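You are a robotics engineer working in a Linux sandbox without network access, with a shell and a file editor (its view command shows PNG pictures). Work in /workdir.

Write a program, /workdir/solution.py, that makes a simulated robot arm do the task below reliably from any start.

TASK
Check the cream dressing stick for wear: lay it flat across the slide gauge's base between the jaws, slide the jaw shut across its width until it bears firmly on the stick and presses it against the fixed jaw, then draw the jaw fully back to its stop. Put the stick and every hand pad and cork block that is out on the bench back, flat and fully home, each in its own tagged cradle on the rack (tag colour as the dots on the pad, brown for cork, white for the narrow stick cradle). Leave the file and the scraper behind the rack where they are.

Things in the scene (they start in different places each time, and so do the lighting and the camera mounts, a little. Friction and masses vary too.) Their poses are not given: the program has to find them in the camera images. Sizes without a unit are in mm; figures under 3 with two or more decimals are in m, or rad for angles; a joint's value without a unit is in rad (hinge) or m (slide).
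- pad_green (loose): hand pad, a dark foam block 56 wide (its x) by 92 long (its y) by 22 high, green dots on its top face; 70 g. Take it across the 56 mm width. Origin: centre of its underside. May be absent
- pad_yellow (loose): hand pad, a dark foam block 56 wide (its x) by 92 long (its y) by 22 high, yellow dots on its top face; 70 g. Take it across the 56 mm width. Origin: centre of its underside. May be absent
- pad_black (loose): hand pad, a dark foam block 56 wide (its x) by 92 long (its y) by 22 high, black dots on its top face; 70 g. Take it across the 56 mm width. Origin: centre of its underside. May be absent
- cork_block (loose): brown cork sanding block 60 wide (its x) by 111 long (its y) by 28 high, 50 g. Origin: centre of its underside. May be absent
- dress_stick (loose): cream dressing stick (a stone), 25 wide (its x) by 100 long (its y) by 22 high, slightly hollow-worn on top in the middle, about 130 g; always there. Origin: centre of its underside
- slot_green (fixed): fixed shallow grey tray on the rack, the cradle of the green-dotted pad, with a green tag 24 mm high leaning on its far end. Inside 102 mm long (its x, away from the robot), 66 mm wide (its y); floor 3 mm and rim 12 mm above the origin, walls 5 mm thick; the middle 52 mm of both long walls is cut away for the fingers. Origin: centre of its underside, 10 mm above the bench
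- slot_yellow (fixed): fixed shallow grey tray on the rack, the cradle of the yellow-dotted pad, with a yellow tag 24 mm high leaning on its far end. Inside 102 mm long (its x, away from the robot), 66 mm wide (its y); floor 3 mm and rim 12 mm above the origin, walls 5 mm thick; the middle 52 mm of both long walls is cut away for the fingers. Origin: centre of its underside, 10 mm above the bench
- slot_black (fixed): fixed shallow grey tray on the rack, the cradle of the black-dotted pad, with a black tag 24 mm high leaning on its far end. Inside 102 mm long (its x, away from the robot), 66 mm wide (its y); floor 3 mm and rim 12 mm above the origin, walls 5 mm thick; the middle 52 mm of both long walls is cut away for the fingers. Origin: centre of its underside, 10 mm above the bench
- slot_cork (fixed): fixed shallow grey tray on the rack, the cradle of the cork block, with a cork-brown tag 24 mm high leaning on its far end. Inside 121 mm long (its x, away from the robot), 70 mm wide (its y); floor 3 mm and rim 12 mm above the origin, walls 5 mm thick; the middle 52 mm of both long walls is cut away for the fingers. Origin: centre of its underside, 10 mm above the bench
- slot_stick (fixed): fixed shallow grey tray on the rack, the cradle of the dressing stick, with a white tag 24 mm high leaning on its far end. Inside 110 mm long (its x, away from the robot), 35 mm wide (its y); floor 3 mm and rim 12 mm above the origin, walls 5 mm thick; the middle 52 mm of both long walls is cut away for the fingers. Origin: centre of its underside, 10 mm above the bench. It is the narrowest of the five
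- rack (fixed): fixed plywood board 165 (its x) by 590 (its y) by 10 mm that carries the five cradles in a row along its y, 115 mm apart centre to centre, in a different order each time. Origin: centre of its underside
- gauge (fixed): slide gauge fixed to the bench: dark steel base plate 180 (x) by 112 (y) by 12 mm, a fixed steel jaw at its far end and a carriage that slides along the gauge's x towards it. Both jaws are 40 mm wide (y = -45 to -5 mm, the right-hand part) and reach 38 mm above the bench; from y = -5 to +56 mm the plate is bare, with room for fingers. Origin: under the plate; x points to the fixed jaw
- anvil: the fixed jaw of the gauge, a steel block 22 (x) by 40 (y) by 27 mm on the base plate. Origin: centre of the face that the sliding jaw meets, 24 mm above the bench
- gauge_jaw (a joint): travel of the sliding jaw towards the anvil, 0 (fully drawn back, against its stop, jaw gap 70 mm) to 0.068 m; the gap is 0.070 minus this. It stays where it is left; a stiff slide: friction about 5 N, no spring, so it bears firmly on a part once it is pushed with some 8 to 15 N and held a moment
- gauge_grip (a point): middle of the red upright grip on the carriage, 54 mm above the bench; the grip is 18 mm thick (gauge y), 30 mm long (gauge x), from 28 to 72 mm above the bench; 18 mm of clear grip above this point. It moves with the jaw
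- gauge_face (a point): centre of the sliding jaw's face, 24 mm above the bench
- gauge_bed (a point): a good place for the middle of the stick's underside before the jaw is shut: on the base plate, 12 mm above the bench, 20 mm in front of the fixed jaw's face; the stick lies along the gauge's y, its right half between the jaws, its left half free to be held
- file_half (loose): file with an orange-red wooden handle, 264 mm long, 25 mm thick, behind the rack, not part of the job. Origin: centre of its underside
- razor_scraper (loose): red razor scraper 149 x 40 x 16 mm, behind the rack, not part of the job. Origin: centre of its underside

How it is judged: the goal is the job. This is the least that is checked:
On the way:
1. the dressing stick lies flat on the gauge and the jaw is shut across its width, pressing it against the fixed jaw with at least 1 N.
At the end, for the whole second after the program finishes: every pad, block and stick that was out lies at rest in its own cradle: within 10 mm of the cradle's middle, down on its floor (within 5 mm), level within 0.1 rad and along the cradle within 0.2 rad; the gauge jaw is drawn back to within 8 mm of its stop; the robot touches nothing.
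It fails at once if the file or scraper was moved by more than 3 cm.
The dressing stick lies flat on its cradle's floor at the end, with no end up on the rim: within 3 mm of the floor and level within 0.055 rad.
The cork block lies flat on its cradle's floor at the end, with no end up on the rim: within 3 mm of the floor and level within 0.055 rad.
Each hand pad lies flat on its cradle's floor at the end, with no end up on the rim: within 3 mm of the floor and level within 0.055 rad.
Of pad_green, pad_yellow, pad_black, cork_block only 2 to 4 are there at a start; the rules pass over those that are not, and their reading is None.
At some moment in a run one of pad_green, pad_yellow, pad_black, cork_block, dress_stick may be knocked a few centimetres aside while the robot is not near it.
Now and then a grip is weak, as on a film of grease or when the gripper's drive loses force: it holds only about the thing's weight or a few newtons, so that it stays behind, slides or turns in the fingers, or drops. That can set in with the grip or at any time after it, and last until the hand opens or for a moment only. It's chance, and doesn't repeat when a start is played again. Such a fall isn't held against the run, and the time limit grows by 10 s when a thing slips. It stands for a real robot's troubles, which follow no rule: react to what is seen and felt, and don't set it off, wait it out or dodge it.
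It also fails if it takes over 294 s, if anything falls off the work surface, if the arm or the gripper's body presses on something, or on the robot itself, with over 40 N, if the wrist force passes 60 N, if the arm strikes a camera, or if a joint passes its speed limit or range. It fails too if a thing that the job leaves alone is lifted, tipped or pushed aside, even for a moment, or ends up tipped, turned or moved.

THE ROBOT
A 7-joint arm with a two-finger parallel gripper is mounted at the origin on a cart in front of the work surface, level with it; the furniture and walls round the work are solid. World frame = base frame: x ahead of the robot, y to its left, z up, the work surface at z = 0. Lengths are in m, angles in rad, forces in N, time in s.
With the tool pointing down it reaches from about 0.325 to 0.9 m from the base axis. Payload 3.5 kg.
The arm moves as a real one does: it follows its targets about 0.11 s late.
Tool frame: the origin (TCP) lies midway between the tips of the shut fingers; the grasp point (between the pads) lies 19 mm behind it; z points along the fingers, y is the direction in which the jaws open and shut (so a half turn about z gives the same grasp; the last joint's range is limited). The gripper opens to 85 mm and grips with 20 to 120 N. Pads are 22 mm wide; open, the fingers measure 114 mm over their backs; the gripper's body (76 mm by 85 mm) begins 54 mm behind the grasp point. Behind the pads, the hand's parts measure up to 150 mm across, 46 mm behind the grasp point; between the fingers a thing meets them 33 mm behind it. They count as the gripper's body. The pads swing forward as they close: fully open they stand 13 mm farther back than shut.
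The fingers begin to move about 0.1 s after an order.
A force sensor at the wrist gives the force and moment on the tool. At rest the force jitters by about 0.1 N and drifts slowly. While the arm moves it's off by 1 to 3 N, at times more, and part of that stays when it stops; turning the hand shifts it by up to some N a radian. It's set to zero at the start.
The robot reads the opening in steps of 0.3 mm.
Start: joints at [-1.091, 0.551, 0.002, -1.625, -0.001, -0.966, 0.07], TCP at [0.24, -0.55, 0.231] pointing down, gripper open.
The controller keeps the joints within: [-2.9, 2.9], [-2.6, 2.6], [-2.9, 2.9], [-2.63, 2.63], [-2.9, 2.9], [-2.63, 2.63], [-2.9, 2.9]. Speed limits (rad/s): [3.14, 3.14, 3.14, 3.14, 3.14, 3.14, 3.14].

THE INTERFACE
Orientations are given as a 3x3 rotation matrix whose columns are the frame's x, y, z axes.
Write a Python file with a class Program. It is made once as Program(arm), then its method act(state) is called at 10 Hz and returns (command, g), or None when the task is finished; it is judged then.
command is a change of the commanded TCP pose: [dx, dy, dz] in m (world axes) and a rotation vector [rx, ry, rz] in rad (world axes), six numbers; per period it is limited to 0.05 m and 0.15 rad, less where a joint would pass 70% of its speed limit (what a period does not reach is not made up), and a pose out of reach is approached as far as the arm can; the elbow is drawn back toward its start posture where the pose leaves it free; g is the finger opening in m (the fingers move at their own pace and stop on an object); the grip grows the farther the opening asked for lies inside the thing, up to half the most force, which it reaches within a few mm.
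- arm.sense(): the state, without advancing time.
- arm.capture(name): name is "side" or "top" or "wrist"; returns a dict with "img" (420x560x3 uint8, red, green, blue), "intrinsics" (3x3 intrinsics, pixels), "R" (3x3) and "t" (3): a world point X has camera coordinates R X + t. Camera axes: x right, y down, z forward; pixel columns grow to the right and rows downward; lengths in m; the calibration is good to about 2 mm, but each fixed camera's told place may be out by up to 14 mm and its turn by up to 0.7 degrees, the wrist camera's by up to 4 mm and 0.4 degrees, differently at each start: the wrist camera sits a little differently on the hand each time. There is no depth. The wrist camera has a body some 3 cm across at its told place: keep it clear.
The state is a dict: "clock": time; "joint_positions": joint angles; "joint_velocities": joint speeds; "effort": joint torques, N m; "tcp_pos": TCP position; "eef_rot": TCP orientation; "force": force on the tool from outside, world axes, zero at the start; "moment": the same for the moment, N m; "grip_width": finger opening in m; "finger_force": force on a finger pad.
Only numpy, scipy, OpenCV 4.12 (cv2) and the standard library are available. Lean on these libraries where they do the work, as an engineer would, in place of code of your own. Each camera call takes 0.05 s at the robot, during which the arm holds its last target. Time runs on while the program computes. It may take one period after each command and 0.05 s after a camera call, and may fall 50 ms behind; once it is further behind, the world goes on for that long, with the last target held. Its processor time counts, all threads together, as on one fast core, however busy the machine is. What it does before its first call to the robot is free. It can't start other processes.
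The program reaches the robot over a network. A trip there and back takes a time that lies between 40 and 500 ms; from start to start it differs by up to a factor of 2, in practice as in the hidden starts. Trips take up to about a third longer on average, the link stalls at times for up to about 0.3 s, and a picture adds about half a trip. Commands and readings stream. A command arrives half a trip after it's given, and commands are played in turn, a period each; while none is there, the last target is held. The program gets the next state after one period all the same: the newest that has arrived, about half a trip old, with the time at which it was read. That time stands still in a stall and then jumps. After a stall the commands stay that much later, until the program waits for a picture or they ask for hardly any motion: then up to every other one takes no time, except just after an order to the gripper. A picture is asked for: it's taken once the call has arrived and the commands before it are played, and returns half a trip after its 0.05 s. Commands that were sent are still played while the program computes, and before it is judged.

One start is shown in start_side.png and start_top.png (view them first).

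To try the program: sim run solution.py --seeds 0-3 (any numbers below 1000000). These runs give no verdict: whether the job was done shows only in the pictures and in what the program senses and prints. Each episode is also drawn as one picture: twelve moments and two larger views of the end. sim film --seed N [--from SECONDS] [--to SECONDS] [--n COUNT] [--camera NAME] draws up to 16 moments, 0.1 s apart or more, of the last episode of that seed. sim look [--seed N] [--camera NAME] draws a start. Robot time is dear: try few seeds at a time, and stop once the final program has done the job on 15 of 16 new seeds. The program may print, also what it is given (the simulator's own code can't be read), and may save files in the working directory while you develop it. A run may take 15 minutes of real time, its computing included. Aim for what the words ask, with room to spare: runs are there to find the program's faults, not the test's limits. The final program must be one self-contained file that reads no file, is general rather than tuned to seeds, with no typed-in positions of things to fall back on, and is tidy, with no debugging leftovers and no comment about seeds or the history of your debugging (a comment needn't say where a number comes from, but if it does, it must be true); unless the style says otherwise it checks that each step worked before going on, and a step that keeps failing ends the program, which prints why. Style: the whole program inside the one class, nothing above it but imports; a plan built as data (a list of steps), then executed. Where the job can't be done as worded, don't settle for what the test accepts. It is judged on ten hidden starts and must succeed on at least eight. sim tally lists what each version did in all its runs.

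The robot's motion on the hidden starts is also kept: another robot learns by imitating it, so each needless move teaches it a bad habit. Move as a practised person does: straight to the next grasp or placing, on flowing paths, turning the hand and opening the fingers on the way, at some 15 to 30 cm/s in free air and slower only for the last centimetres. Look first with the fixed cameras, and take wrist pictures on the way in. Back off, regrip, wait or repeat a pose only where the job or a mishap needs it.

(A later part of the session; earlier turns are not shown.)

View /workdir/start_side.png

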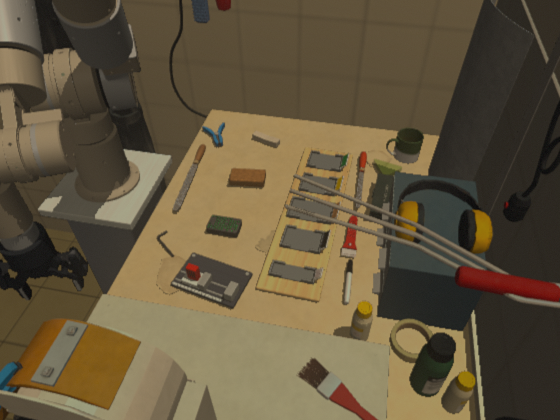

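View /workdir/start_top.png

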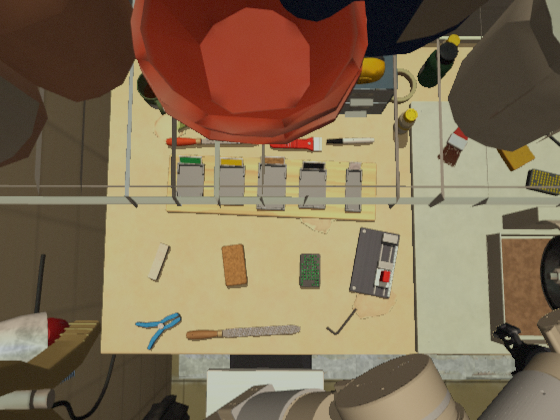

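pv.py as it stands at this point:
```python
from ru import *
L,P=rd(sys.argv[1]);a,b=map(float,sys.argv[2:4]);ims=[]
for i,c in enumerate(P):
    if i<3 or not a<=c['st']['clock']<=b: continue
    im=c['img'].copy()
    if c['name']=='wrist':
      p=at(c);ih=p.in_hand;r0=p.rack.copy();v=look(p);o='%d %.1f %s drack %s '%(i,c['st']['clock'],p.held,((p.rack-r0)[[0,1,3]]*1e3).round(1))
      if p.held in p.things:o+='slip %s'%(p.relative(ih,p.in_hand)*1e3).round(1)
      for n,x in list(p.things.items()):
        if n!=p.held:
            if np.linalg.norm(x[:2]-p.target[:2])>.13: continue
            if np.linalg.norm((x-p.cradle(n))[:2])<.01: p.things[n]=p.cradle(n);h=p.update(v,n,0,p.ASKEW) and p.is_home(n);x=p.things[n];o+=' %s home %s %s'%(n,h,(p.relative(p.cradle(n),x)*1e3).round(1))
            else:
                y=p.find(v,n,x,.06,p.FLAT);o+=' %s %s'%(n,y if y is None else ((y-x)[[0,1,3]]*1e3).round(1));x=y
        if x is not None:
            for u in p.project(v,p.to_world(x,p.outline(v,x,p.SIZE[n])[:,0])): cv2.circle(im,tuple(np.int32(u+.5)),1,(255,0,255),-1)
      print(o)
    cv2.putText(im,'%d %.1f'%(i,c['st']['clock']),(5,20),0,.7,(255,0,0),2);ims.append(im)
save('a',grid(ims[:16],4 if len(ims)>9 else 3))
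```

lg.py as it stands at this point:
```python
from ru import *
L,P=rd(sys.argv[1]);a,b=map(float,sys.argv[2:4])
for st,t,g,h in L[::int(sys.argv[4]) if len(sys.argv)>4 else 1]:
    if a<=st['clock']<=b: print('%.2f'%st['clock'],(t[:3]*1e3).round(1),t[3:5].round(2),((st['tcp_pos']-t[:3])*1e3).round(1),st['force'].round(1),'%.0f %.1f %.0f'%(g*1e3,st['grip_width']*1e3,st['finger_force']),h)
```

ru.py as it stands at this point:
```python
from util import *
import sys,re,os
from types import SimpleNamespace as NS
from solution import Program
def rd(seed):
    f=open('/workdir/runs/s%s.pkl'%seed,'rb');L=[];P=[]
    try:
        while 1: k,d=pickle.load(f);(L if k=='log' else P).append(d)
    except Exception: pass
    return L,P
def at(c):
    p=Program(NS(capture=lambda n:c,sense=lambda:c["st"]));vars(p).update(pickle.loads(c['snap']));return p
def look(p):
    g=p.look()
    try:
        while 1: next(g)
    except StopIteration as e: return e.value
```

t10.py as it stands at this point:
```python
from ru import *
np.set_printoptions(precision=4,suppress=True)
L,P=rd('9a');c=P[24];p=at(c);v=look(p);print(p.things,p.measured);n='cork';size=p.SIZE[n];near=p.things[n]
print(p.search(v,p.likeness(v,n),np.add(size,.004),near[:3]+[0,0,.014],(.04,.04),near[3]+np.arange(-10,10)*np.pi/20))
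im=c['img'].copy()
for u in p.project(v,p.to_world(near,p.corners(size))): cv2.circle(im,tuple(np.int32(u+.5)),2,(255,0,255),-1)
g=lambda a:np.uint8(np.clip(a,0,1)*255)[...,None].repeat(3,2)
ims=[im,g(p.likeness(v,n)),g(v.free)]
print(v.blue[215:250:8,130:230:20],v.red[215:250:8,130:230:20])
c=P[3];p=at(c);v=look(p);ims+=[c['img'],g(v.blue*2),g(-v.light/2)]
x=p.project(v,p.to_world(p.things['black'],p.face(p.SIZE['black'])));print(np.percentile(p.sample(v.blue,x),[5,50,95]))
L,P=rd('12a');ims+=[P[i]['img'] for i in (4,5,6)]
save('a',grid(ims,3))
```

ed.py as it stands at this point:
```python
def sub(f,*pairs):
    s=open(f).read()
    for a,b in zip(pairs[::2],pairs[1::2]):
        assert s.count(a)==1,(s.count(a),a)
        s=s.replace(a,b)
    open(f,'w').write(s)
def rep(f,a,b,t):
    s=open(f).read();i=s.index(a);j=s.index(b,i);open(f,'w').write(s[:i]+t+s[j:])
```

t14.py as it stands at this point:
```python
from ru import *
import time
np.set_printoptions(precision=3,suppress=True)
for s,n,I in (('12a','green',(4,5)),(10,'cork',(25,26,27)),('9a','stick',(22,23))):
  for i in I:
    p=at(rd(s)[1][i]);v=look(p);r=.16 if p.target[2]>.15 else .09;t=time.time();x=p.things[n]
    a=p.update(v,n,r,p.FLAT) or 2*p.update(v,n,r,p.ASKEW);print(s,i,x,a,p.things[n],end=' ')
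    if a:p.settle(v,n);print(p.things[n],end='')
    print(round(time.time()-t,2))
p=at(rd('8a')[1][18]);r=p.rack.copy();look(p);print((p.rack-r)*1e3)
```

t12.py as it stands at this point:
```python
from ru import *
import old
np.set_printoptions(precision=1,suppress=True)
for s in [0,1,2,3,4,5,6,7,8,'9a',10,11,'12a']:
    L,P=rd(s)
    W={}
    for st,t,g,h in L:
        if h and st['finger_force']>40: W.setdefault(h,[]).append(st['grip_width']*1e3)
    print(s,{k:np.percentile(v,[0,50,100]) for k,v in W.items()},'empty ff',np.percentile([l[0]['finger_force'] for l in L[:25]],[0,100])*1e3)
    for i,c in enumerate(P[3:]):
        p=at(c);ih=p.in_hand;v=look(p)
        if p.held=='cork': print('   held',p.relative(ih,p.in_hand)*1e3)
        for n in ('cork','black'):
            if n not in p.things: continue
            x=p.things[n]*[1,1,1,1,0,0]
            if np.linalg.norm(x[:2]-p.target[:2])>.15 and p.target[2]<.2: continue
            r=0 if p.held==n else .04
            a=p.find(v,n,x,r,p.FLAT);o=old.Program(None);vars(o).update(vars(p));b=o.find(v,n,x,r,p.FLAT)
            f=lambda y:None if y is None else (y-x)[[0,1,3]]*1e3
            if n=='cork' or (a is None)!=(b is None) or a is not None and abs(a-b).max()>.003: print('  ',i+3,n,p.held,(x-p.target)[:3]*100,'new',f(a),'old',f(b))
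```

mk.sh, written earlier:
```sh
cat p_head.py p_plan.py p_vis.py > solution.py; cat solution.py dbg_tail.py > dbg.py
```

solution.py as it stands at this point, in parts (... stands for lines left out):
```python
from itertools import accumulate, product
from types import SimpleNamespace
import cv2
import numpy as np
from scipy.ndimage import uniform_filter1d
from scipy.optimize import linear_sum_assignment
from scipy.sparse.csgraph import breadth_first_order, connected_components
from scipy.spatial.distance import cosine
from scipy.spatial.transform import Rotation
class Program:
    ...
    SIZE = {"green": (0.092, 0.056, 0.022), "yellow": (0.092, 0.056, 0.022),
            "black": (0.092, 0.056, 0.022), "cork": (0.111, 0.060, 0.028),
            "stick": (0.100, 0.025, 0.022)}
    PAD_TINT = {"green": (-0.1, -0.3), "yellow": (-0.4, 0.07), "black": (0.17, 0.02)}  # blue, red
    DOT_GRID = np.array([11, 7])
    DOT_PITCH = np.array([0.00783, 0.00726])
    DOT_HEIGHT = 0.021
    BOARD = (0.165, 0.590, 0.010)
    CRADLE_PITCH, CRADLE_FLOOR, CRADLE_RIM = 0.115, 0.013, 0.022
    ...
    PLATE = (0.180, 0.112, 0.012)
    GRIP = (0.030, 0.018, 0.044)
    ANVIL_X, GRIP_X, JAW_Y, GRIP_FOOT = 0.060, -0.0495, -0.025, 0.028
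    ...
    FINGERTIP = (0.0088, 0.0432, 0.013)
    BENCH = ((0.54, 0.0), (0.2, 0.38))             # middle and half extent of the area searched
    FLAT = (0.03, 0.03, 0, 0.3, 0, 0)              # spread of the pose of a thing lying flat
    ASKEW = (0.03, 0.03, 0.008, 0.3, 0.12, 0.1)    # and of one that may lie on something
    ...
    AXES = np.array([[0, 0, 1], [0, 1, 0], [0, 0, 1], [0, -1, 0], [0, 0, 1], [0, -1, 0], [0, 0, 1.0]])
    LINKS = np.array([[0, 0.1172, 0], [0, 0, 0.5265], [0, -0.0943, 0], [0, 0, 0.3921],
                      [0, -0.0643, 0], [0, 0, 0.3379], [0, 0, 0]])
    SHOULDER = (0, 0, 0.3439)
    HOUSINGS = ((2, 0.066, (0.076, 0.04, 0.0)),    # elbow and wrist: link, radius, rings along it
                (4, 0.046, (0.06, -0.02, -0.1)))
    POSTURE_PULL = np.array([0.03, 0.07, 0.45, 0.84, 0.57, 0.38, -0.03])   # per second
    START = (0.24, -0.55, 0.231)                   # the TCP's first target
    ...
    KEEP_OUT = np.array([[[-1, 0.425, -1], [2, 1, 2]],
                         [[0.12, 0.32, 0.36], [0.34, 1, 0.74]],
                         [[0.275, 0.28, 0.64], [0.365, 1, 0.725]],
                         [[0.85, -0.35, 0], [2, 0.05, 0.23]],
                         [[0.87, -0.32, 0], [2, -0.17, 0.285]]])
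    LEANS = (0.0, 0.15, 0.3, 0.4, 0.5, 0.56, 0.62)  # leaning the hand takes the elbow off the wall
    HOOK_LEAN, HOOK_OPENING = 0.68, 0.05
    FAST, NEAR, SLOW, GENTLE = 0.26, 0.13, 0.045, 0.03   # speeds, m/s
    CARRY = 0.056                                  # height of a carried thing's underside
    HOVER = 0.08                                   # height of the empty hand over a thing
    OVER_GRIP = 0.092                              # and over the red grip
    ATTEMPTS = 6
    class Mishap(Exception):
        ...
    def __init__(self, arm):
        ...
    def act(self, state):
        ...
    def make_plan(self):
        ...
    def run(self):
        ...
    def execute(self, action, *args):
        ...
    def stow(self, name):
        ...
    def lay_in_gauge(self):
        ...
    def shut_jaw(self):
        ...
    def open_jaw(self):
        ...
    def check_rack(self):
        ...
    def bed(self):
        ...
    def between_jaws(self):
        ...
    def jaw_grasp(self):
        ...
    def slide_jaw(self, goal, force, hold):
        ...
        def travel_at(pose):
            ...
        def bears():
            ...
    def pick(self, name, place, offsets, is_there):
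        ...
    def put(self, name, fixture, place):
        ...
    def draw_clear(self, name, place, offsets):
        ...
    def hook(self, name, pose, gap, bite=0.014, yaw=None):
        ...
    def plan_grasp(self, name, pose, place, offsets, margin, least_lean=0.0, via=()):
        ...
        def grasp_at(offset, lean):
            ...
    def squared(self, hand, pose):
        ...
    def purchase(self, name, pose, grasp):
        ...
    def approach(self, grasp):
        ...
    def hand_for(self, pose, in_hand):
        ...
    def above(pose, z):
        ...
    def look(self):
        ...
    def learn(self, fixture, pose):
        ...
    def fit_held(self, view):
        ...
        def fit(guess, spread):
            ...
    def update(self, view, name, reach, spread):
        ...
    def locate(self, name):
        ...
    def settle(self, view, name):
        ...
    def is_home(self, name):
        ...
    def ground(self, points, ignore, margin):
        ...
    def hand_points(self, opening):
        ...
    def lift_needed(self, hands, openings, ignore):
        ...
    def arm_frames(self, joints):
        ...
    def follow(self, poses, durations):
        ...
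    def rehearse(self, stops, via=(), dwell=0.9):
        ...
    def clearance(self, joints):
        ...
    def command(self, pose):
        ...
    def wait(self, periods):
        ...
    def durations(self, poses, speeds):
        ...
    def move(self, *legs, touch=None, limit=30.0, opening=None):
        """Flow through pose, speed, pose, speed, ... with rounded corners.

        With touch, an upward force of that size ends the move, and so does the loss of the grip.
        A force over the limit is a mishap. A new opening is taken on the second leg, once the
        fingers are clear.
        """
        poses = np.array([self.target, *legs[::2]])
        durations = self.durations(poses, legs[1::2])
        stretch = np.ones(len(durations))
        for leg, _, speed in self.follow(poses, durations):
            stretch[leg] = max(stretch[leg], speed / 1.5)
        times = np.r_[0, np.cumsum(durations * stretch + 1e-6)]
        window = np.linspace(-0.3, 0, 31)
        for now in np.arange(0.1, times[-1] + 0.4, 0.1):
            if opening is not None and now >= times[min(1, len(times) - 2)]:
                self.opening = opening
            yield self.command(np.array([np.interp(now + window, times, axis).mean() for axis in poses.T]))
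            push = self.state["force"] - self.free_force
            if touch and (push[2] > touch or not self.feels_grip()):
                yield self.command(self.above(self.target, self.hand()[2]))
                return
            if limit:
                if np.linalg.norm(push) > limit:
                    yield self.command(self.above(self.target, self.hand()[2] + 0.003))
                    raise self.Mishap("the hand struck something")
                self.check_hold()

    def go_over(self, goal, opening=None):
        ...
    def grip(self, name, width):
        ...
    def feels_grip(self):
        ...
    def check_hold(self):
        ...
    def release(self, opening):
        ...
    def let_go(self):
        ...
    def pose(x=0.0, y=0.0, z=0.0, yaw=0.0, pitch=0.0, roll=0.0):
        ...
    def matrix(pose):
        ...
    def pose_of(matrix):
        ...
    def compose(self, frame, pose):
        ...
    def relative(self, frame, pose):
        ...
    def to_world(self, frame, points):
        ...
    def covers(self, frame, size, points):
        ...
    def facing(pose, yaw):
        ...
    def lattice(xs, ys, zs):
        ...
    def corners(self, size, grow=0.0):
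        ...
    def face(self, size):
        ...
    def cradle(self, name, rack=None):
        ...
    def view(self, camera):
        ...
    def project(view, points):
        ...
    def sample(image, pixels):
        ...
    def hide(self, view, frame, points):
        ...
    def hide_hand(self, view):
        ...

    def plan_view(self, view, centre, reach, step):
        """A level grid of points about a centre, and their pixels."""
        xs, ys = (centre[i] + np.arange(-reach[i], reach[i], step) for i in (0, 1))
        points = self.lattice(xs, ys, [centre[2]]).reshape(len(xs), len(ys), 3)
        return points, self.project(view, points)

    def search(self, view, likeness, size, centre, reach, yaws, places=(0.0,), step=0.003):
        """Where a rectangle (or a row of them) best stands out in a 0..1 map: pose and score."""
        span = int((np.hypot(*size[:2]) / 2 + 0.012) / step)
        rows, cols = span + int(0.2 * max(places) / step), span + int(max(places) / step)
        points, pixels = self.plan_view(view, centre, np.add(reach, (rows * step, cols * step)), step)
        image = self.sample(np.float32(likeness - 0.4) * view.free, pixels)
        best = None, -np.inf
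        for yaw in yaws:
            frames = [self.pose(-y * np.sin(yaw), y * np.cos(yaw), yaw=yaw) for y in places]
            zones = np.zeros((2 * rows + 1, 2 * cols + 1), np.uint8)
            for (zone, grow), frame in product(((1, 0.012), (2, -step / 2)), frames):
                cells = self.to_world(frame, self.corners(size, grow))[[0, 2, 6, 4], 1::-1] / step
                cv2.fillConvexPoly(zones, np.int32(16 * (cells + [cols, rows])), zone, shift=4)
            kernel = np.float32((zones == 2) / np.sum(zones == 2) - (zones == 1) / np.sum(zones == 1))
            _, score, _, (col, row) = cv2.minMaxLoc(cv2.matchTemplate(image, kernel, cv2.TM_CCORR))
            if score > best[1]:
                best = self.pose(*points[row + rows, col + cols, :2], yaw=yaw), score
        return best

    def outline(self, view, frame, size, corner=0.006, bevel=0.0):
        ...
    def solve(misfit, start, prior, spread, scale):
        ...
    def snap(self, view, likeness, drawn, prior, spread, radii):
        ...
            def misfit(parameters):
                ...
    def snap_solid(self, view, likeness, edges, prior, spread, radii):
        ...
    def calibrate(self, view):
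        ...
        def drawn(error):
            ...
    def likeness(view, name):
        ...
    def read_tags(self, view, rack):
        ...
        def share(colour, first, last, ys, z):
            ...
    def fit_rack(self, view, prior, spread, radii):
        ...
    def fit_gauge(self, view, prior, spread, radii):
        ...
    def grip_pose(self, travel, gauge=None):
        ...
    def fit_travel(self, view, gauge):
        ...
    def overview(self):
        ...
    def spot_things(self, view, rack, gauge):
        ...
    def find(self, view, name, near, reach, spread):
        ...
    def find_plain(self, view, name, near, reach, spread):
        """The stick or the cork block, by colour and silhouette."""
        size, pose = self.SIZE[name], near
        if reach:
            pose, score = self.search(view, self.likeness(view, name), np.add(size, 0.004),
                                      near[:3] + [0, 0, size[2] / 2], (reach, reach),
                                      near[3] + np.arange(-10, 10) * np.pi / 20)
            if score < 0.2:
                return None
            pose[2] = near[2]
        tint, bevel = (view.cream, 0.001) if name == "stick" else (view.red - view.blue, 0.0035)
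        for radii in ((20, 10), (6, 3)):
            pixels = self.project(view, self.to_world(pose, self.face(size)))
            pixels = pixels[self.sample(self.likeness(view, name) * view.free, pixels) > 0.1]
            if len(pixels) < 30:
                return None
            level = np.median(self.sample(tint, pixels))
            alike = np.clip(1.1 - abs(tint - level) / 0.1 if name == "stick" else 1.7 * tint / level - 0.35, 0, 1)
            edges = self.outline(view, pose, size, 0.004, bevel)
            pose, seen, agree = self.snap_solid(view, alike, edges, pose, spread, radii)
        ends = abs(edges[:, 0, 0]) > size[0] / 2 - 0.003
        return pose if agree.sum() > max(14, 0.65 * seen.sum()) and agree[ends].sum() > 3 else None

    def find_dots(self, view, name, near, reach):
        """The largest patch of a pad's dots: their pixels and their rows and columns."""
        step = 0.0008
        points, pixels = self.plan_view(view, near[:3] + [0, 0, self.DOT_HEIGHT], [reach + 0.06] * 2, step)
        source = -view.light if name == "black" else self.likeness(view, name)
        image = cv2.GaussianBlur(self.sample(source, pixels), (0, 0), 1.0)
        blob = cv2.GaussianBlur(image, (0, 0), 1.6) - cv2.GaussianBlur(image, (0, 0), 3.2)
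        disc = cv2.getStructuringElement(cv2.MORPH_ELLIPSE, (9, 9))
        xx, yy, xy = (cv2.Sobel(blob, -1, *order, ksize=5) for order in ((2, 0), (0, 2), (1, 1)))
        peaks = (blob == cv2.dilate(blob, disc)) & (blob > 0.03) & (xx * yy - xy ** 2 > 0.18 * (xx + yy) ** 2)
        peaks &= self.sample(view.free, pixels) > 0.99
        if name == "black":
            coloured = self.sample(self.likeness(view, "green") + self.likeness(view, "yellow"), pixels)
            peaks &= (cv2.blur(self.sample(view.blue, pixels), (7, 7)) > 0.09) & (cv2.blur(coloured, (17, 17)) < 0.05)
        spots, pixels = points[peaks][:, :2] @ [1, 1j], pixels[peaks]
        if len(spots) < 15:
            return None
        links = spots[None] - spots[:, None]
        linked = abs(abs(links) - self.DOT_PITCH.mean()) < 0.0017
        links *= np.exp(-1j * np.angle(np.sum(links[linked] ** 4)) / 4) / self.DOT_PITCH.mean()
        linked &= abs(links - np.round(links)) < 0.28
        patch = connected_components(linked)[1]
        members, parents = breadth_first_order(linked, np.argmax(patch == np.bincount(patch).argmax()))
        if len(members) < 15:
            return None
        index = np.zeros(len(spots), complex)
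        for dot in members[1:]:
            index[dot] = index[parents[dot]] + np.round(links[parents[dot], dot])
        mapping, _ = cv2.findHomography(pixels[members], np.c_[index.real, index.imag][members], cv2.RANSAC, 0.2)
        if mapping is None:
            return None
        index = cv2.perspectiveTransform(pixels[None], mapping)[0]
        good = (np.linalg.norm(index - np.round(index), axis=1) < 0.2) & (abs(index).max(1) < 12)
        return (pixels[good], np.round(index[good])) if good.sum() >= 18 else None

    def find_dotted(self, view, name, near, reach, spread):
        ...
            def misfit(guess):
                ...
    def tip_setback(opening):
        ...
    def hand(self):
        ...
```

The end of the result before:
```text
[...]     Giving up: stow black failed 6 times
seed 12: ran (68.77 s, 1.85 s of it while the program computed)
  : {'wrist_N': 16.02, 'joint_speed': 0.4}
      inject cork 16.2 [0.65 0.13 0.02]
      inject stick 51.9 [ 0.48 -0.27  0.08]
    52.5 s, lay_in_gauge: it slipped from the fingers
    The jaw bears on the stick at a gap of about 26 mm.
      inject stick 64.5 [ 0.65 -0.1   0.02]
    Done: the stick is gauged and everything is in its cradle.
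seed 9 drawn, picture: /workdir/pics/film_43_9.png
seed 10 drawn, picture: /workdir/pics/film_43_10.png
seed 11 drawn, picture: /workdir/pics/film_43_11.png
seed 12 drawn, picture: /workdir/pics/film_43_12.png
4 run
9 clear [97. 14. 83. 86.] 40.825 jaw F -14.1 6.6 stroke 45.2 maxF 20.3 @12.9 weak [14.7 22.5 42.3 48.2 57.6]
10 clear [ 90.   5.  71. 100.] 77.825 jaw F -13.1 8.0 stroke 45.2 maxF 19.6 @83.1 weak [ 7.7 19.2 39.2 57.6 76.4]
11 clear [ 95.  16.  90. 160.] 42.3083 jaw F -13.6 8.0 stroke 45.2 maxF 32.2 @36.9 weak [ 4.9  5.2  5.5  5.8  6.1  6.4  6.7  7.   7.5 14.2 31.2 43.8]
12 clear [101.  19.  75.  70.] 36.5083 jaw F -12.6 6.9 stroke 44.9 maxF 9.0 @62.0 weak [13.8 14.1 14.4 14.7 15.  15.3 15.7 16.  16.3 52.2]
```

```bash
cd /workdir && export OMP_NUM_THREADS=1; cp runs/s11.pkl runs/s11b.pkl; python3 pv.py 11 50 76; python3 lg.py 11 54 62 2; python3 lg.py 11 35.5 37.5; python3 - <<'E'
from ru import *
np.set_printoptions(precision=3,suppress=True)
p=at(rd('12a')[1][5]);v=look(p);d=p.find_dots(v,'green',p.things['green'],.16);print(d if d is None else (len(d[0]),np.ptp(d[1],axis=0)))
im=rd('12a')[1][5]['img'][160:260,120:220];l=np.uint8(255*p.likeness(v,'green'))[160:260,120:220,None].repeat(3,2)
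save('b',cv2.resize(np.hstack([im,l]),None,fx=6,fy=6,interpolation=0))
E
```

View /workdir/pics/a.png

View /workdir/pics/b.png

```text
18 52.0 None drack [-0.2 -0.1  0.3]  yellow home True [ 1.6 -3.2 -0.5 10.4  2.8  2.9] stick home True [-4.1 -1.  -5.5 19.3  9.   8.7]
19 54.5 None drack [0. 0. 0.]  cork None black [-2.8  0.5  0.3]
20 60.4 None drack [0. 0. 0.]  black [ 2.3 89.5  6.5]
21 62.4 None drack [0. 0. 0.]  cork None black [-2.4  0.4 -3.8]
22 68.5 None drack [0. 0. 0.]  black [ 2.3 89.7 -0.6]
23 70.4 None drack [0. 0. 0.]  cork None black [-2.4  0.4 -7.1]
54.07 [412.6 186.   80. ] [-1.48  0.66] [ 31.  -52.3   0.8] [ 0.8 -1.4 -0.9] 50 49.9 0 None
54.27 [406.2 197.8  80. ] [-1.52  0.68] [ 14.  -21.5   1.2] [-1.  -0.7 -0.6] 50 49.9 0 None
54.47 [406.  198.3  77.7] [-1.52  0.68] [ 2.7 -2.7  3.2] [-0.7 -0.6 -0.9] 50 49.9 0 None
55.09 [404.6 201.7  61. ] [-1.52  0.68] [ 2.2 -3.6 18.4] [-0.5 -1.4 -0.6] 50 49.9 0 None
55.29 [403.2 205.2  41.2] [-1.52  0.68] [ 2.8 -4.5 26.1] [-0.3 -0.7 -0.4] 50 49.9 0 None
55.49 [403.  205.6  31.8] [-1.52  0.68] [ 0.2 -1.  13.8] [-1.2 -0.9 -1.1] 50 49.9 0 None
55.69 [403.  205.6  29.1] [-1.52  0.68] [-0.9  0.1  4.5] [-0.5 -1.5 -1.1] 50 49.9 0 None
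55.89 [403.  205.6  30.1] [-1.52  0.68] [0.1 0.3 0. ] [-0.5 -1.2 -0.9] 50 49.9 0 None
56.09 [403.  202.6  30.1] [-1.52  0.68] [ 0.5  3.  -0.4] [-0.4 -1.3 -0.7] 50 49.9 0 None
56.29 [403.  194.4  30.1] [-1.52  0.68] [ 0.3 10.   0.3] [-0.4 -1.  -0.5] 50 49.9 0 None
56.49 [403.  185.4  30.1] [-1.52  0.68] [ 0.3 12.   0.5] [-0.4 -1.  -0.7] 50 49.9 0 None
56.69 [403.  176.4  30.1] [-1.52  0.68] [ 0.4 11.7  0.5] [-0.4 -0.8 -0.6] 50 49.9 0 None
56.89 [403.  167.4  30.1] [-1.52  0.68] [ 0.3 11.6  0.4] [-0.7 -1.2 -0.9] 50 49.9 0 None
57.09 [403.  158.4  30.1] [-1.52  0.68] [ 0.2 11.7  0.3] [-0.5 -1.3 -0.3] 50 49.9 0 None
57.29 [403.  149.4  30.1] [-1.52  0.68] [ 0.2 11.7  0.3] [-0.2 -1.2 -0.7] 50 49.9 0 None
57.49 [403.  140.4  30.1] [-1.52  0.68] [ 0.2 11.7  0.3] [-0.3 -0.9 -0.7] 50 49.9 0 None
57.69 [403.  131.4  30.1] [-1.52  0.68] [ 0.1 11.7  0.3] [-0.6 -0.5 -0.9] 50 49.9 0 None
57.89 [403.  122.4  30.1] [-1.52  0.68] [ 0.2 11.7  0.3] [-0.5 -0.8 -0.9] 50 49.9 0 None
58.09 [403.  116.4  30.1] [-1.52  0.68] [0.2 8.6 0.3] [-0.7 -1.1 -0.9] 50 49.9 0 None
58.29 [403.  115.6  30.1] [-1.52  0.68] [0.2 2.1 0.3] [-0.3 -0.7 -0.7] 50 49.9 0 None
58.49 [403.  115.6  38.9] [-1.52  0.68] [ 0.  -0.5 -8.6] [-0.4 -1.1 -0.9] 50 49.9 0 None
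58.69 [403.5 115.2  59. ] [-1.49  0.68] [ -0.5   0.3 -24.1] [-0.2 -1.7 -1. ] 76 49.9 0 None
58.89 [406.1 113.3  67.2] [-1.3   0.65] [ -3.7   2.  -12.9] [-0.9 -1.7 -1.1] 76 69.0 0 None
59.09 [409.4 110.8  69.6] [-1.07  0.62] [-4.7  3.2 -1.9] [-0.2 -1.7 -0.2] 76 76.1 0 None
59.29 [412.8 108.3  72.1] [-0.83  0.6 ] [-4.8  3.5 -1.3] [ 0.1 -0.8 -0.1] 76 76.1 0 None
59.49 [416.1 105.8  74.5] [-0.59  0.57] [-5.3  3.1 -1.6] [ 0.6 -0.7 -0.8] 76 76.1 0 None
59.69 [419.5 103.3  77. ] [-0.35  0.54] [-5.5  2.8 -1.7] [ 0.8 -0.9 -0.6] 76 76.1 0 None
59.89 [422.6 101.   79.2] [-0.13  0.51] [-5.3  2.4 -1.6] [ 2.  -0.5 -0.2] 76 76.1 0 None
60.09 [423.7 100.2  80. ] [-0.05  0.5 ] [-3.6  1.3 -0.6] [ 1.7 -0.1 -0. ] 76 76.1 0 None
60.29 [423.7 100.2  80. ] [-0.05  0.5 ] [-1.4  0.9  0.9] [ 1.7  0.9 -0.4] 76 76.1 0 None
60.75 [422.7 105.5  80. ] [-0.13  0.51] [ 1.1 -5.6  0.4] [ 1.9  0.5 -0.4] 50 76.1 0 None
60.95 [420.1 120.   80. ] [-0.35  0.54] [  2.9 -15.6   0.5] [ 1.9  0.2 -0.4] 50 56.0 0 None
61.15 [417.1 135.9  80. ] [-0.59  0.57] [  3.1 -19.3   0.3] [ 1.7 -1.  -0.2] 50 49.9 0 None
61.35 [414.2 151.7  80. ] [-0.83  0.6 ] [  3.9 -19.7  -0.3] [ 1.7 -0.9 -0.6] 50 49.9 0 None
61.55 [411.3 167.6  80. ] [-1.07  0.62] [  4.  -19.8  -0.2] [ 1.  -0.9 -0.9] 50 49.9 0 None
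61.75 [408.4 183.5  80. ] [-1.3   0.65] [  4.4 -20.   -0. ] [ 0.1 -1.2 -0.3] 50 49.9 0 None
61.95 [406.2 195.5  80. ] [-1.49  0.68] [  4.3 -16.4   0.3] [ 0.5 -1.5 -0.8] 50 49.9 0 None
35.59 [ 644.4 -116.7   59.5] [-0.1   0.11] [ -1.3  -2.6 -21.1] [ 0.9  0.6 -2.6] 17 25.9 54 stick
35.69 [ 644.5 -115.6   60.5] [-0.07  0.13] [ -0.7  -3.4 -10. ] [ 0.9  0.5 -0.9] 17 25.9 54 stick
35.79 [ 644.5 -115.3   60.5] [-0.06  0.14] [ 0.8 -2.5 -1.7] [ 1.   0.  -0.8] 17 25.9 54 stick
35.89 [ 644.5 -115.3   60.5] [-0.06  0.14] [ 1.5 -1.3  2.2] [ 1.3  0.6 -0.4] 17 25.9 54 stick
35.99 [ 644.4 -115.1   58.9] [-0.06  0.14] [ 1.8 -0.4  3.2] [ 1.6  0.1 -1.4] 17 25.9 54 stick
36.23 [ 644.1 -114.7   54.5] [-0.06  0.14] [ 0.5 -0.7  6.7] [ 1.3  0.1 -1.3] 17 25.9 54 stick
36.33 [ 643.8 -114.4   47.1] [-0.06  0.14] [ 0.8 -1.  13.7] [ 1.5  0.3 -1.1] 17 25.9 54 stick
36.42 [ 643.6 -114.2   38.6] [-0.06  0.14] [ 1.3 -1.  19.6] [ 1.6  0.3 -1.1] 17 25.9 54 stick
36.52 [ 643.6 -114.2   31.4] [-0.06  0.14] [ 1.6 -0.5 20.9] [ 1.8  0.4 -0.8] 17 25.9 54 stick
36.62 [ 643.6 -114.2   25.7] [-0.06  0.14] [ 0.5  0.  18. ] [ 1.4  0.1 -1.4] 17 25.9 54 stick
36.73 [ 643.6 -114.2   21.7] [-0.06  0.14] [-0.2  0.4 13.3] [ 1.4  0.3 -1.6] 17 25.9 54 stick
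36.83 [ 643.6 -114.2   28.7] [-0.06  0.14] [-0.8  0.3  0. ] [-1.1  0.6  4.7] 17 25.9 55 stick
36.92 [ 643.6 -114.2   28.7] [-0.06  0.14] [-1.   0.  -1.3] [-5.1  5.1 31.4] 41 25.1 57 None
37.02 [ 643.6 -114.2   28.7] [-0.06  0.14] [-1.   0.1 -1.2] [-4.1  2.8 18.2] 41 25.1 56 None
37.12 [ 643.6 -114.2   28.7] [-0.06  0.14] [ 0.   0.1 -0.3] [ 2.4 -0.2 -0.1] 41 29.6 0 None
37.23 [ 643.6 -114.2   31. ] [-0.06  0.14] [-0.1  0.2 -2.7] [ 1.2  0.4 -0.2] 41 40.9 0 None
37.33 [ 643.6 -114.2   37.5] [-0.06  0.14] [ 0.3  0.1 -8.8] [1.5 0.4 0.2] 41 40.9 0 None
37.42 [ 643.6 -114.2   48.2] [-0.06  0.14] [ -0.3   0.2 -19.1] [ 1.4  0.5 -0.3] 41 40.9 0 None
None
```

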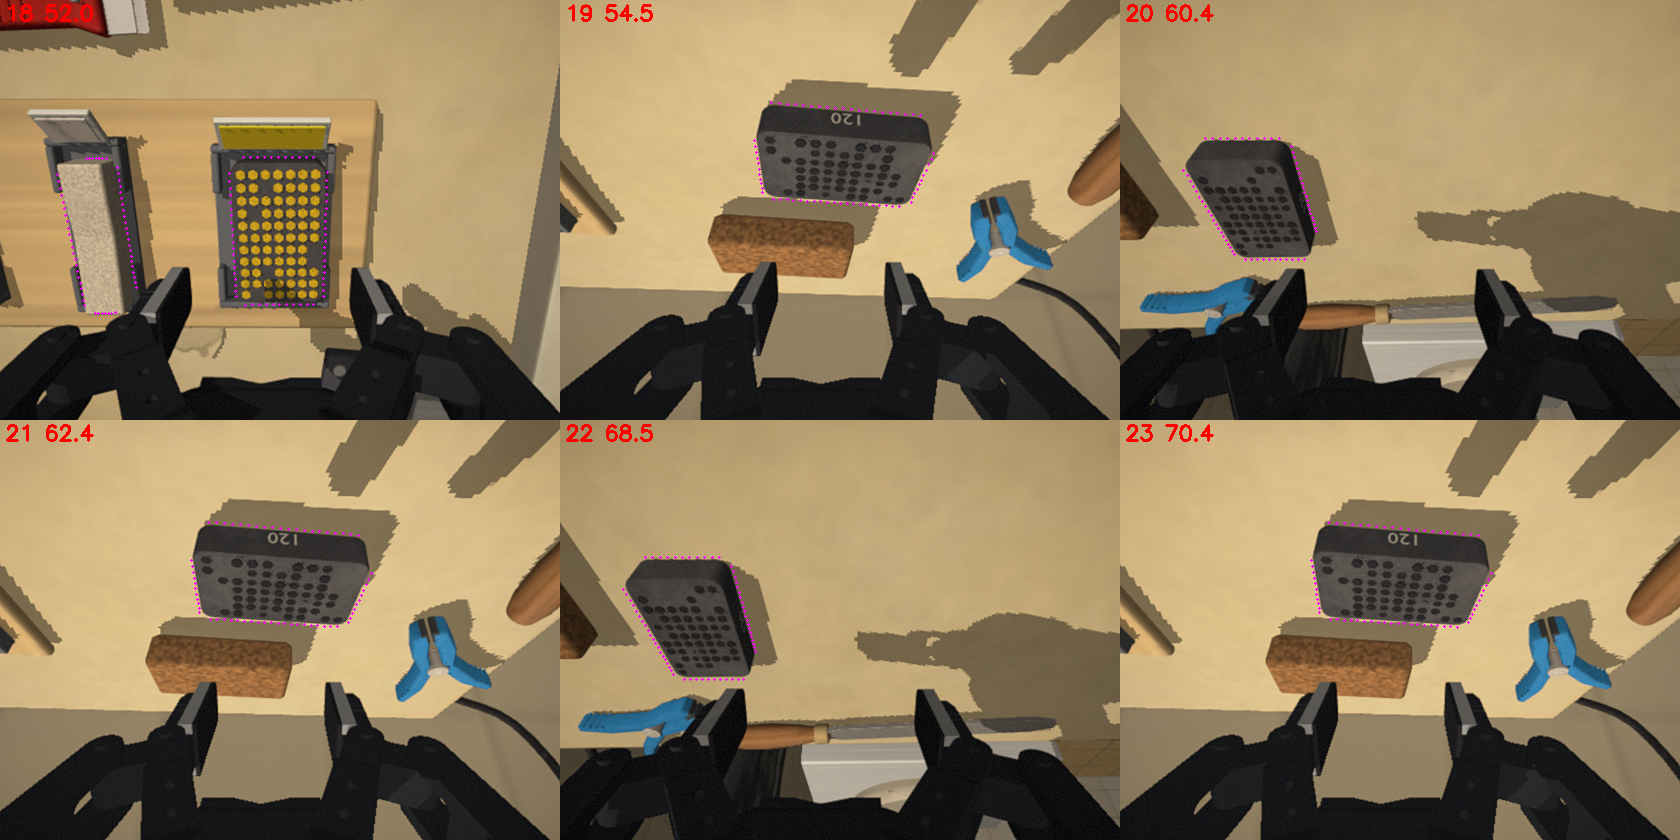

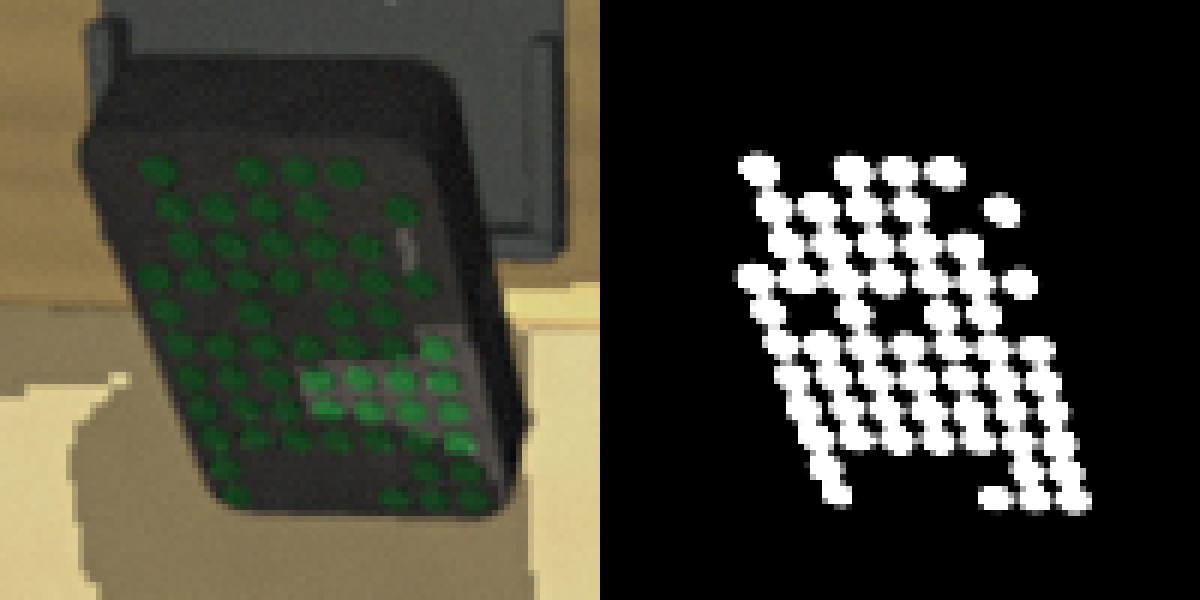

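```bash
cd /workdir && export OMP_NUM_THREADS=1; cat > t10.py <<'E'
from ru import *
np.set_printoptions(precision=4,suppress=True)
L,P=rd('11b');c=P[19];p=at(c);v=look(p);print(p.things,p.measured);n='cork';size=p.SIZE[n];near=p.things[n]
for k in P[3:20]: print(at(k).things['cork'][[0,1,3]],end='')
print()
x,s=p.search(v,p.likeness(v,n),np.add(size,.004),near[:3]+[0,0,.014],(.04,.04),near[3]+np.arange(-10,10)*np.pi/20);print(x,s)
o=p.snap_solid;im=c['img'].copy()
def sn(v,a,e,*k):
    r=o(v,a,e,*k);print(r[0],r[1].sum(),r[2].sum())
    global A,E,R;A,E,R=a,e,r;return r
p.snap_solid=sn;p.find(v,n,near,.04,p.FLAT)
for u,g in zip(p.project(v,p.to_world(R[0],E[:,0])),R[2]): cv2.circle(im,tuple(np.int32(u+.5)),1,(0,255,0) if g else (255,0,255),-1)
g=lambda a:np.uint8(np.clip(a,0,1)*255)[...,None].repeat(3,2)
z=lambda a:cv2.resize(a[170:310,130:317],(560,420))
ims=[z(im),z(g(p.likeness(v,n))),z(g(A))]+[P[i]['img'] for i in (11,12,13)]
save('a',grid(ims,3))
for b in (.014,.011,.008): print(p.lift_needed([p.hook('black',p.things['black'],.006,b)],(.05,),'black'))
E
python3 t10.py
```

View /workdir/pics/a.png

```text
{'cork': array([0.4127, 0.286 , 0.    , 0.0049, 0.    , 0.    ]), 'green': array([ 0.6594,  0.1144,  0.0128, -0.0363,  0.0017, -0.0061]), 'yellow': array([ 0.6405, -0.2335,  0.0129, -0.0468, -0.0044,  0.0004]), 'black': array([ 0.4066,  0.1908,  0.    , -0.0476,  0.    ,  0.    ]), 'stick': array([ 0.6427, -0.1191,  0.0153, -0.0525, -0.05  ,  0.0013])} {'rack', 'green', 'yellow', 'black', 'stick', 'gauge'}
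[0.4031 0.2863 0.0049][0.411  0.2833 0.0049][0.4123 0.2829 0.0049][0.412  0.2829 0.0049][0.412  0.2829 0.0049][0.4116 0.285  0.0049][0.412  0.2852 0.0049][0.4115 0.2851 0.0049][0.4116 0.2851 0.0049][0.4121 0.2858 0.0049][0.4119 0.2859 0.0049][0.412  0.2858 0.0049][0.4122 0.2859 0.0049][0.4122 0.2859 0.0049][0.4132 0.2855 0.0049][0.4128 0.2861 0.0049][0.4127 0.286  0.0049]
[ 0.4207  0.303   0.     -1.5659  0.      0.    ] 0.5962638854980469
[ 0.4217  0.3254  0.     -1.6204  0.      0.    ] 67 32
[ 0.4225  0.3257  0.     -1.6431  0.      0.    ] 56 29
0.008666553471593695
0.005666553471593696
-0.011499999999999995
```

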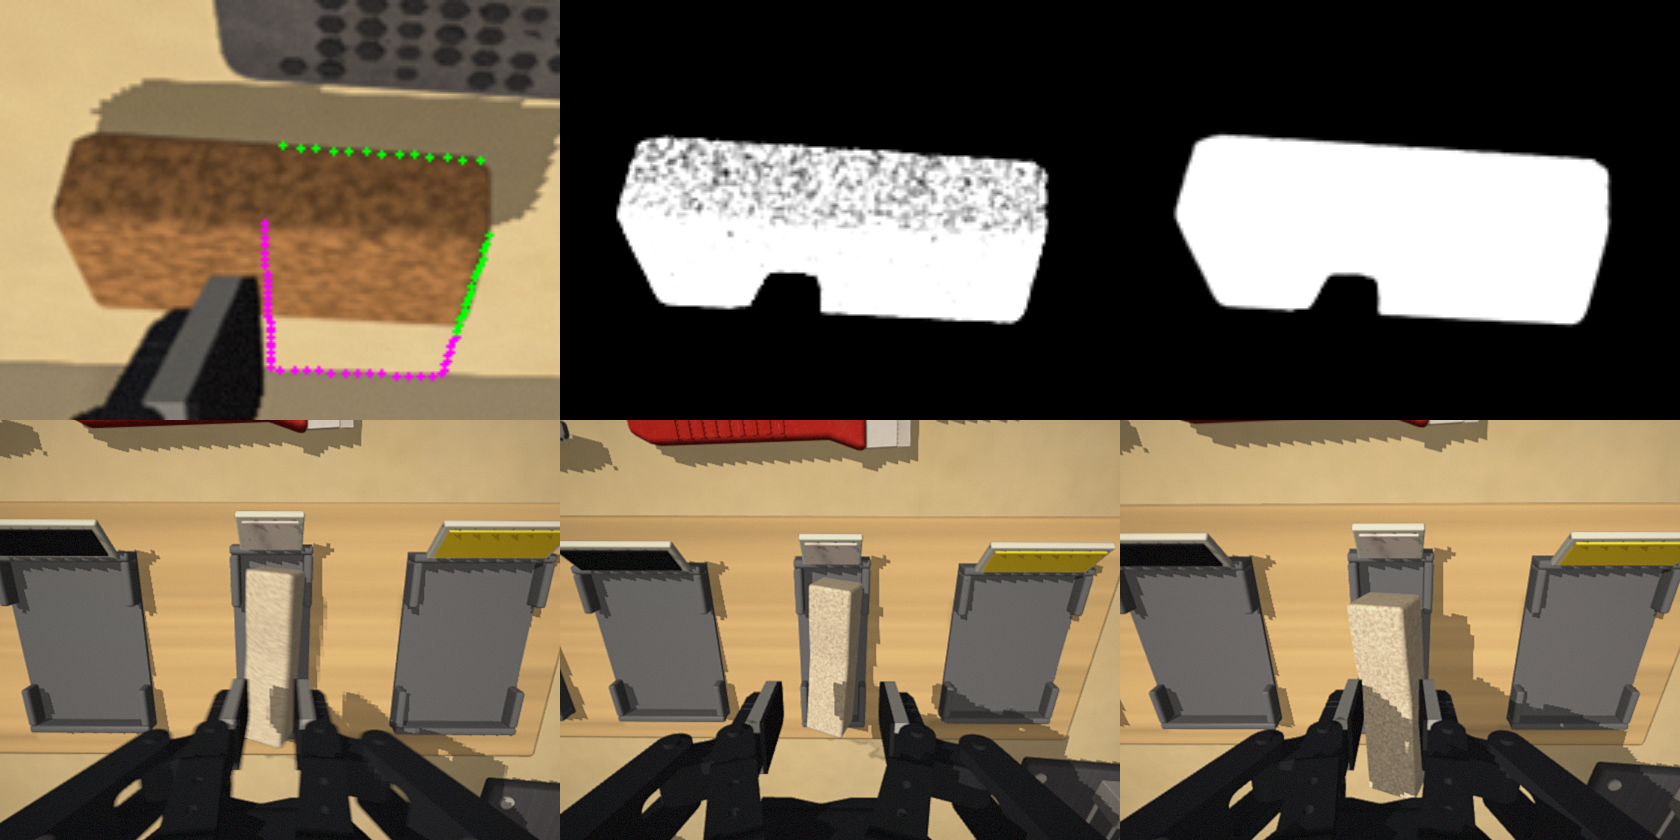

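```bash
cd /workdir && export OMP_NUM_THREADS=1; cp solution.py old.py; cat > e3.py <<'E'
from ed import *
sub('p_vis.py','places=(0.0,), step=0.003):\n        """Where a rectangle (or a row of them) best stands out in a 0..1 map: pose and score."""',
'''places=(0.0,), step=0.003, slant=(0.0, 0.0)):
        """Where a block (or a row of them) best stands out in a 0..1 map: its pose and the score.

        Slant is how far the top seems shifted against the middle, seen from the camera.
        """''',
'int((np.hypot(*size[:2]) / 2 + 0.012) / step)','int((np.hypot(*size[:2]) / 2 + np.hypot(*slant) + 0.012) / step)',
'''                cells = self.to_world(frame, self.corners(size, grow))[[0, 2, 6, 4], 1::-1] / step
                cv2.fillConvexPoly(zones, np.int32(16 * (cells + [cols, rows])), zone, shift=4)
''','''                corners = self.to_world(frame, self.corners(size, grow))[:, :2] + np.outer([-1, 1] * 4, slant)
                cells = np.int32(16 * (corners[:, ::-1] / step + [cols, rows]))
                cv2.fillConvexPoly(zones, cv2.convexHull(cells), zone, shift=4)
''',
'''            pose, score = self.search(view, self.likeness(view, name), np.add(size, 0.004),
                                      near[:3] + [0, 0, size[2] / 2], (reach, reach),
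                                      near[3] + np.arange(-10, 10) * np.pi / 20)
''','''            middle = near[:3] + [0, 0, size[2] / 2]
            ray = middle - view.eye
            pose, score = self.search(view, self.likeness(view, name), size, middle, (reach, reach),
                                      near[3] + np.arange(-10, 10) * np.pi / 20,
                                      slant=-0.4 * size[2] * ray[:2] / ray[2])
''',
'''source = -view.light if name == "black" else self.likeness(view, name)''',
'''source = {"black": -view.light, "green": -view.red * self.likeness(view, "green"),
                  "yellow": -view.blue * self.likeness(view, "yellow")}[name]''')
sub('p_plan.py','or not self.feels_grip()):','or (self.held and not self.feels_grip())):')
E
python3 e3.py; sh mk.sh; python3 t14.py; cat > t12.py <<'E'
from ru import *
import old
from multiprocessing import Pool
np.set_printoptions(precision=1,suppress=True)
def g(s):
    L,P=rd(s);out='';k=0
    for i,c in enumerate(P[3:30]):
        p=at(c);ih=p.in_hand;v=look(p)
        for n in p.things:
            x=p.things[n]*[1,1,1,1,0,0]
            if np.linalg.norm(x[:2]-p.target[:2])>.15 and p.target[2]<.2: continue
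            r=0 if p.held==n else .06
            a=p.find(v,n,x,r,p.FLAT);o=old.Program(None);vars(o).update(vars(p));b=o.find(v,n,x,r,p.FLAT);k+=1
            f=lambda y:None if y is None else (y-x)[[0,1,3]]*1e3
            if (a is None)!=(b is None) or a is not None and abs((a-b)*[1,1,1,.1,0,0]).max()>.002 or a is None and np.linalg.norm(x[:2]-p.target[:2])<.05: out+=str((s,i+3,n,p.held,(x-p.target)[:3]*100,'new',f(a),'old',f(b))).replace('array','')+'\n'
    return out+'%s %d'%(s,k)
for o in Pool(4).map(g,[0,1,2,3,4,5,6,7,8,9,'9a',10,11,12,'12a']): print(o)
E
python3 t12.py
```

```text
12a 4 [ 0.616  0.178  0.01  -0.017  0.005  0.   ] 0 [ 0.616  0.178  0.01  -0.017  0.005  0.   ] 0.07
12a 5 [ 0.616  0.178  0.01  -0.017  0.005  0.   ] 0 [ 0.616  0.178  0.01  -0.017  0.005  0.   ] 0.67
10 25 [ 0.634  0.209  0.024 -0.054  0.072 -0.058] True [ 0.637  0.21   0.024 -0.058  0.     0.   ] [ 0.634  0.209  0.024 -0.05   0.09  -0.07 ]0.1
10 26 [ 0.669  0.221  0.056 -0.045  0.003  0.001] True [ 0.669  0.221  0.056 -0.076  0.     0.   ] [ 0.669  0.221  0.022 -0.076  0.     0.   ]0.2
10 27 [ 0.669  0.219  0.013 -0.046  0.     0.   ] True [ 0.668  0.217  0.013 -0.018  0.     0.   ] [ 0.669  0.216  0.015 -0.018 -0.007 -0.012]0.11
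9a 22 [ 0.362  0.11   0.    -0.166  0.     0.   ] 0 [ 0.362  0.11   0.    -0.166  0.     0.   ] 0.05
9a 23 [ 0.362  0.11   0.    -0.166  0.     0.   ] True [ 0.364  0.22   0.    -0.161  0.     0.   ] [ 0.364  0.22   0.    -0.161  0.     0.   ]0.08
[-6.704 -0.038  0.     0.294  0.     0.   ]
(0, 7, 'yellow', 'yellow', ([ 0.2, -0.1, -0.8]), 'new', ([ 0.4, -0.1,  4.8]), 'old', ([16.2, -1.1,  3.5]))
0 28
1 22
(2, 10, 'stick', 'stick', ([-0.1, -0.5, -0.8]), 'new', None, 'old', None)
(2, 17, 'yellow', 'yellow', ([ 0.3, -0.2, -0.8]), 'new', None, 'old', None)
(2, 24, 'green', 'green', ([ 0.3, -0.1, -0.9]), 'new', ([ 0.1,  0. , 84.4]), 'old', None)
2 43
(3, 13, 'cork', 'cork', ([ 0.2, -0.1, -0.8]), 'new', None, 'old', None)
3 29
(4, 16, 'yellow', 'yellow', ([ 0.2, -0.2, -0.9]), 'new', None, 'old', None)
(4, 17, 'yellow', None, ([ 0.4, -0. , -5.8]), 'new', None, 'old', None)
(4, 22, 'cork', None, ([ -1.1, -11.6,  -6.7]), 'new', ([19.5, -1.9, -0.8]), 'old', ([-0.8, -0.9, -1.2]))
(4, 23, 'cork', 'black', ([ -0.6, -11.6,  -4.4]), 'new', ([20.4, -2. , -3.2]), 'old', ([-0.5, -1. ,  6.6]))
4 45
5 24
6 20
7 18
8 28
9 44
('9a', 22, 'stick', None, ([ 1.1, -0.2, -8. ]), 'new', None, 'old', None)
('9a', 24, 'cork', None, ([ 7. ,  9.3, -8. ]), 'new', None, 'old', ([ -2.9, -14.9, -11.4]))
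9a 53
(10, 14, 'yellow', None, ([-0.,  0., -8.]), 'new', None, 'old', None)
(10, 24, 'cork', None, ([ 0.1, -0. , -7. ]), 'new', None, 'old', None)
10 45
(11, 12, 'stick', None, ([-0.5,  0. , -6.7]), 'new', None, 'old', None)
(11, 17, 'yellow', 'yellow', ([-0.1, -0. , -0.4]), 'new', None, 'old', None)
(11, 19, 'cork', None, ([ 0.6,  8.8, -8. ]), 'new', ([ 33.4,  13.4, -61.9]), 'old', None)
(11, 21, 'cork', None, ([ 0.7,  8.8, -8. ]), 'new', ([ 33.4,  13.3, -63.2]), 'old', None)
(11, 23, 'cork', None, ([ 0.7,  8.8, -8. ]), 'new', ([ 33.4,  13.4, -61.1]), 'old', None)
(11, 25, 'cork', None, ([ 0.7,  8.8, -8. ]), 'new', ([ 33.4,  13.3, -61. ]), 'old', None)
(11, 27, 'cork', None, ([ 0.7,  8.8, -8. ]), 'new', ([ 33.4,  13.3, -63.2]), 'old', None)
(11, 29, 'cork', None, ([ 0.7,  8.8, -8. ]), 'new', ([ 33.4,  13.4, -61.9]), 'old', None)
11 39
(12, 13, 'stick', None, ([ 4. ,  9.3, -8. ]), 'new', ([ 3.3, -2.5, 32.8]), 'old', None)
(12, 19, 'stick', 'stick', ([ 0.2, -2. , -2.1]), 'new', None, 'old', None)
12 40
('12a', 4, 'green', None, ([-2.7,  0. , -7. ]), 'new', None, 'old', None)
('12a', 6, 'green', None, ([-2.7,  0. , -7. ]), 'new', None, 'old', None)
('12a', 8, 'green', None, ([-2.7,  0. , -7. ]), 'new', None, 'old', None)
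('12a', 10, 'green', None, ([-2.7,  0. , -7. ]), 'new', None, 'old', None)
('12a', 12, 'green', None, ([-2.7,  0. , -7. ]), 'new', None, 'old', None)
12a 32
```

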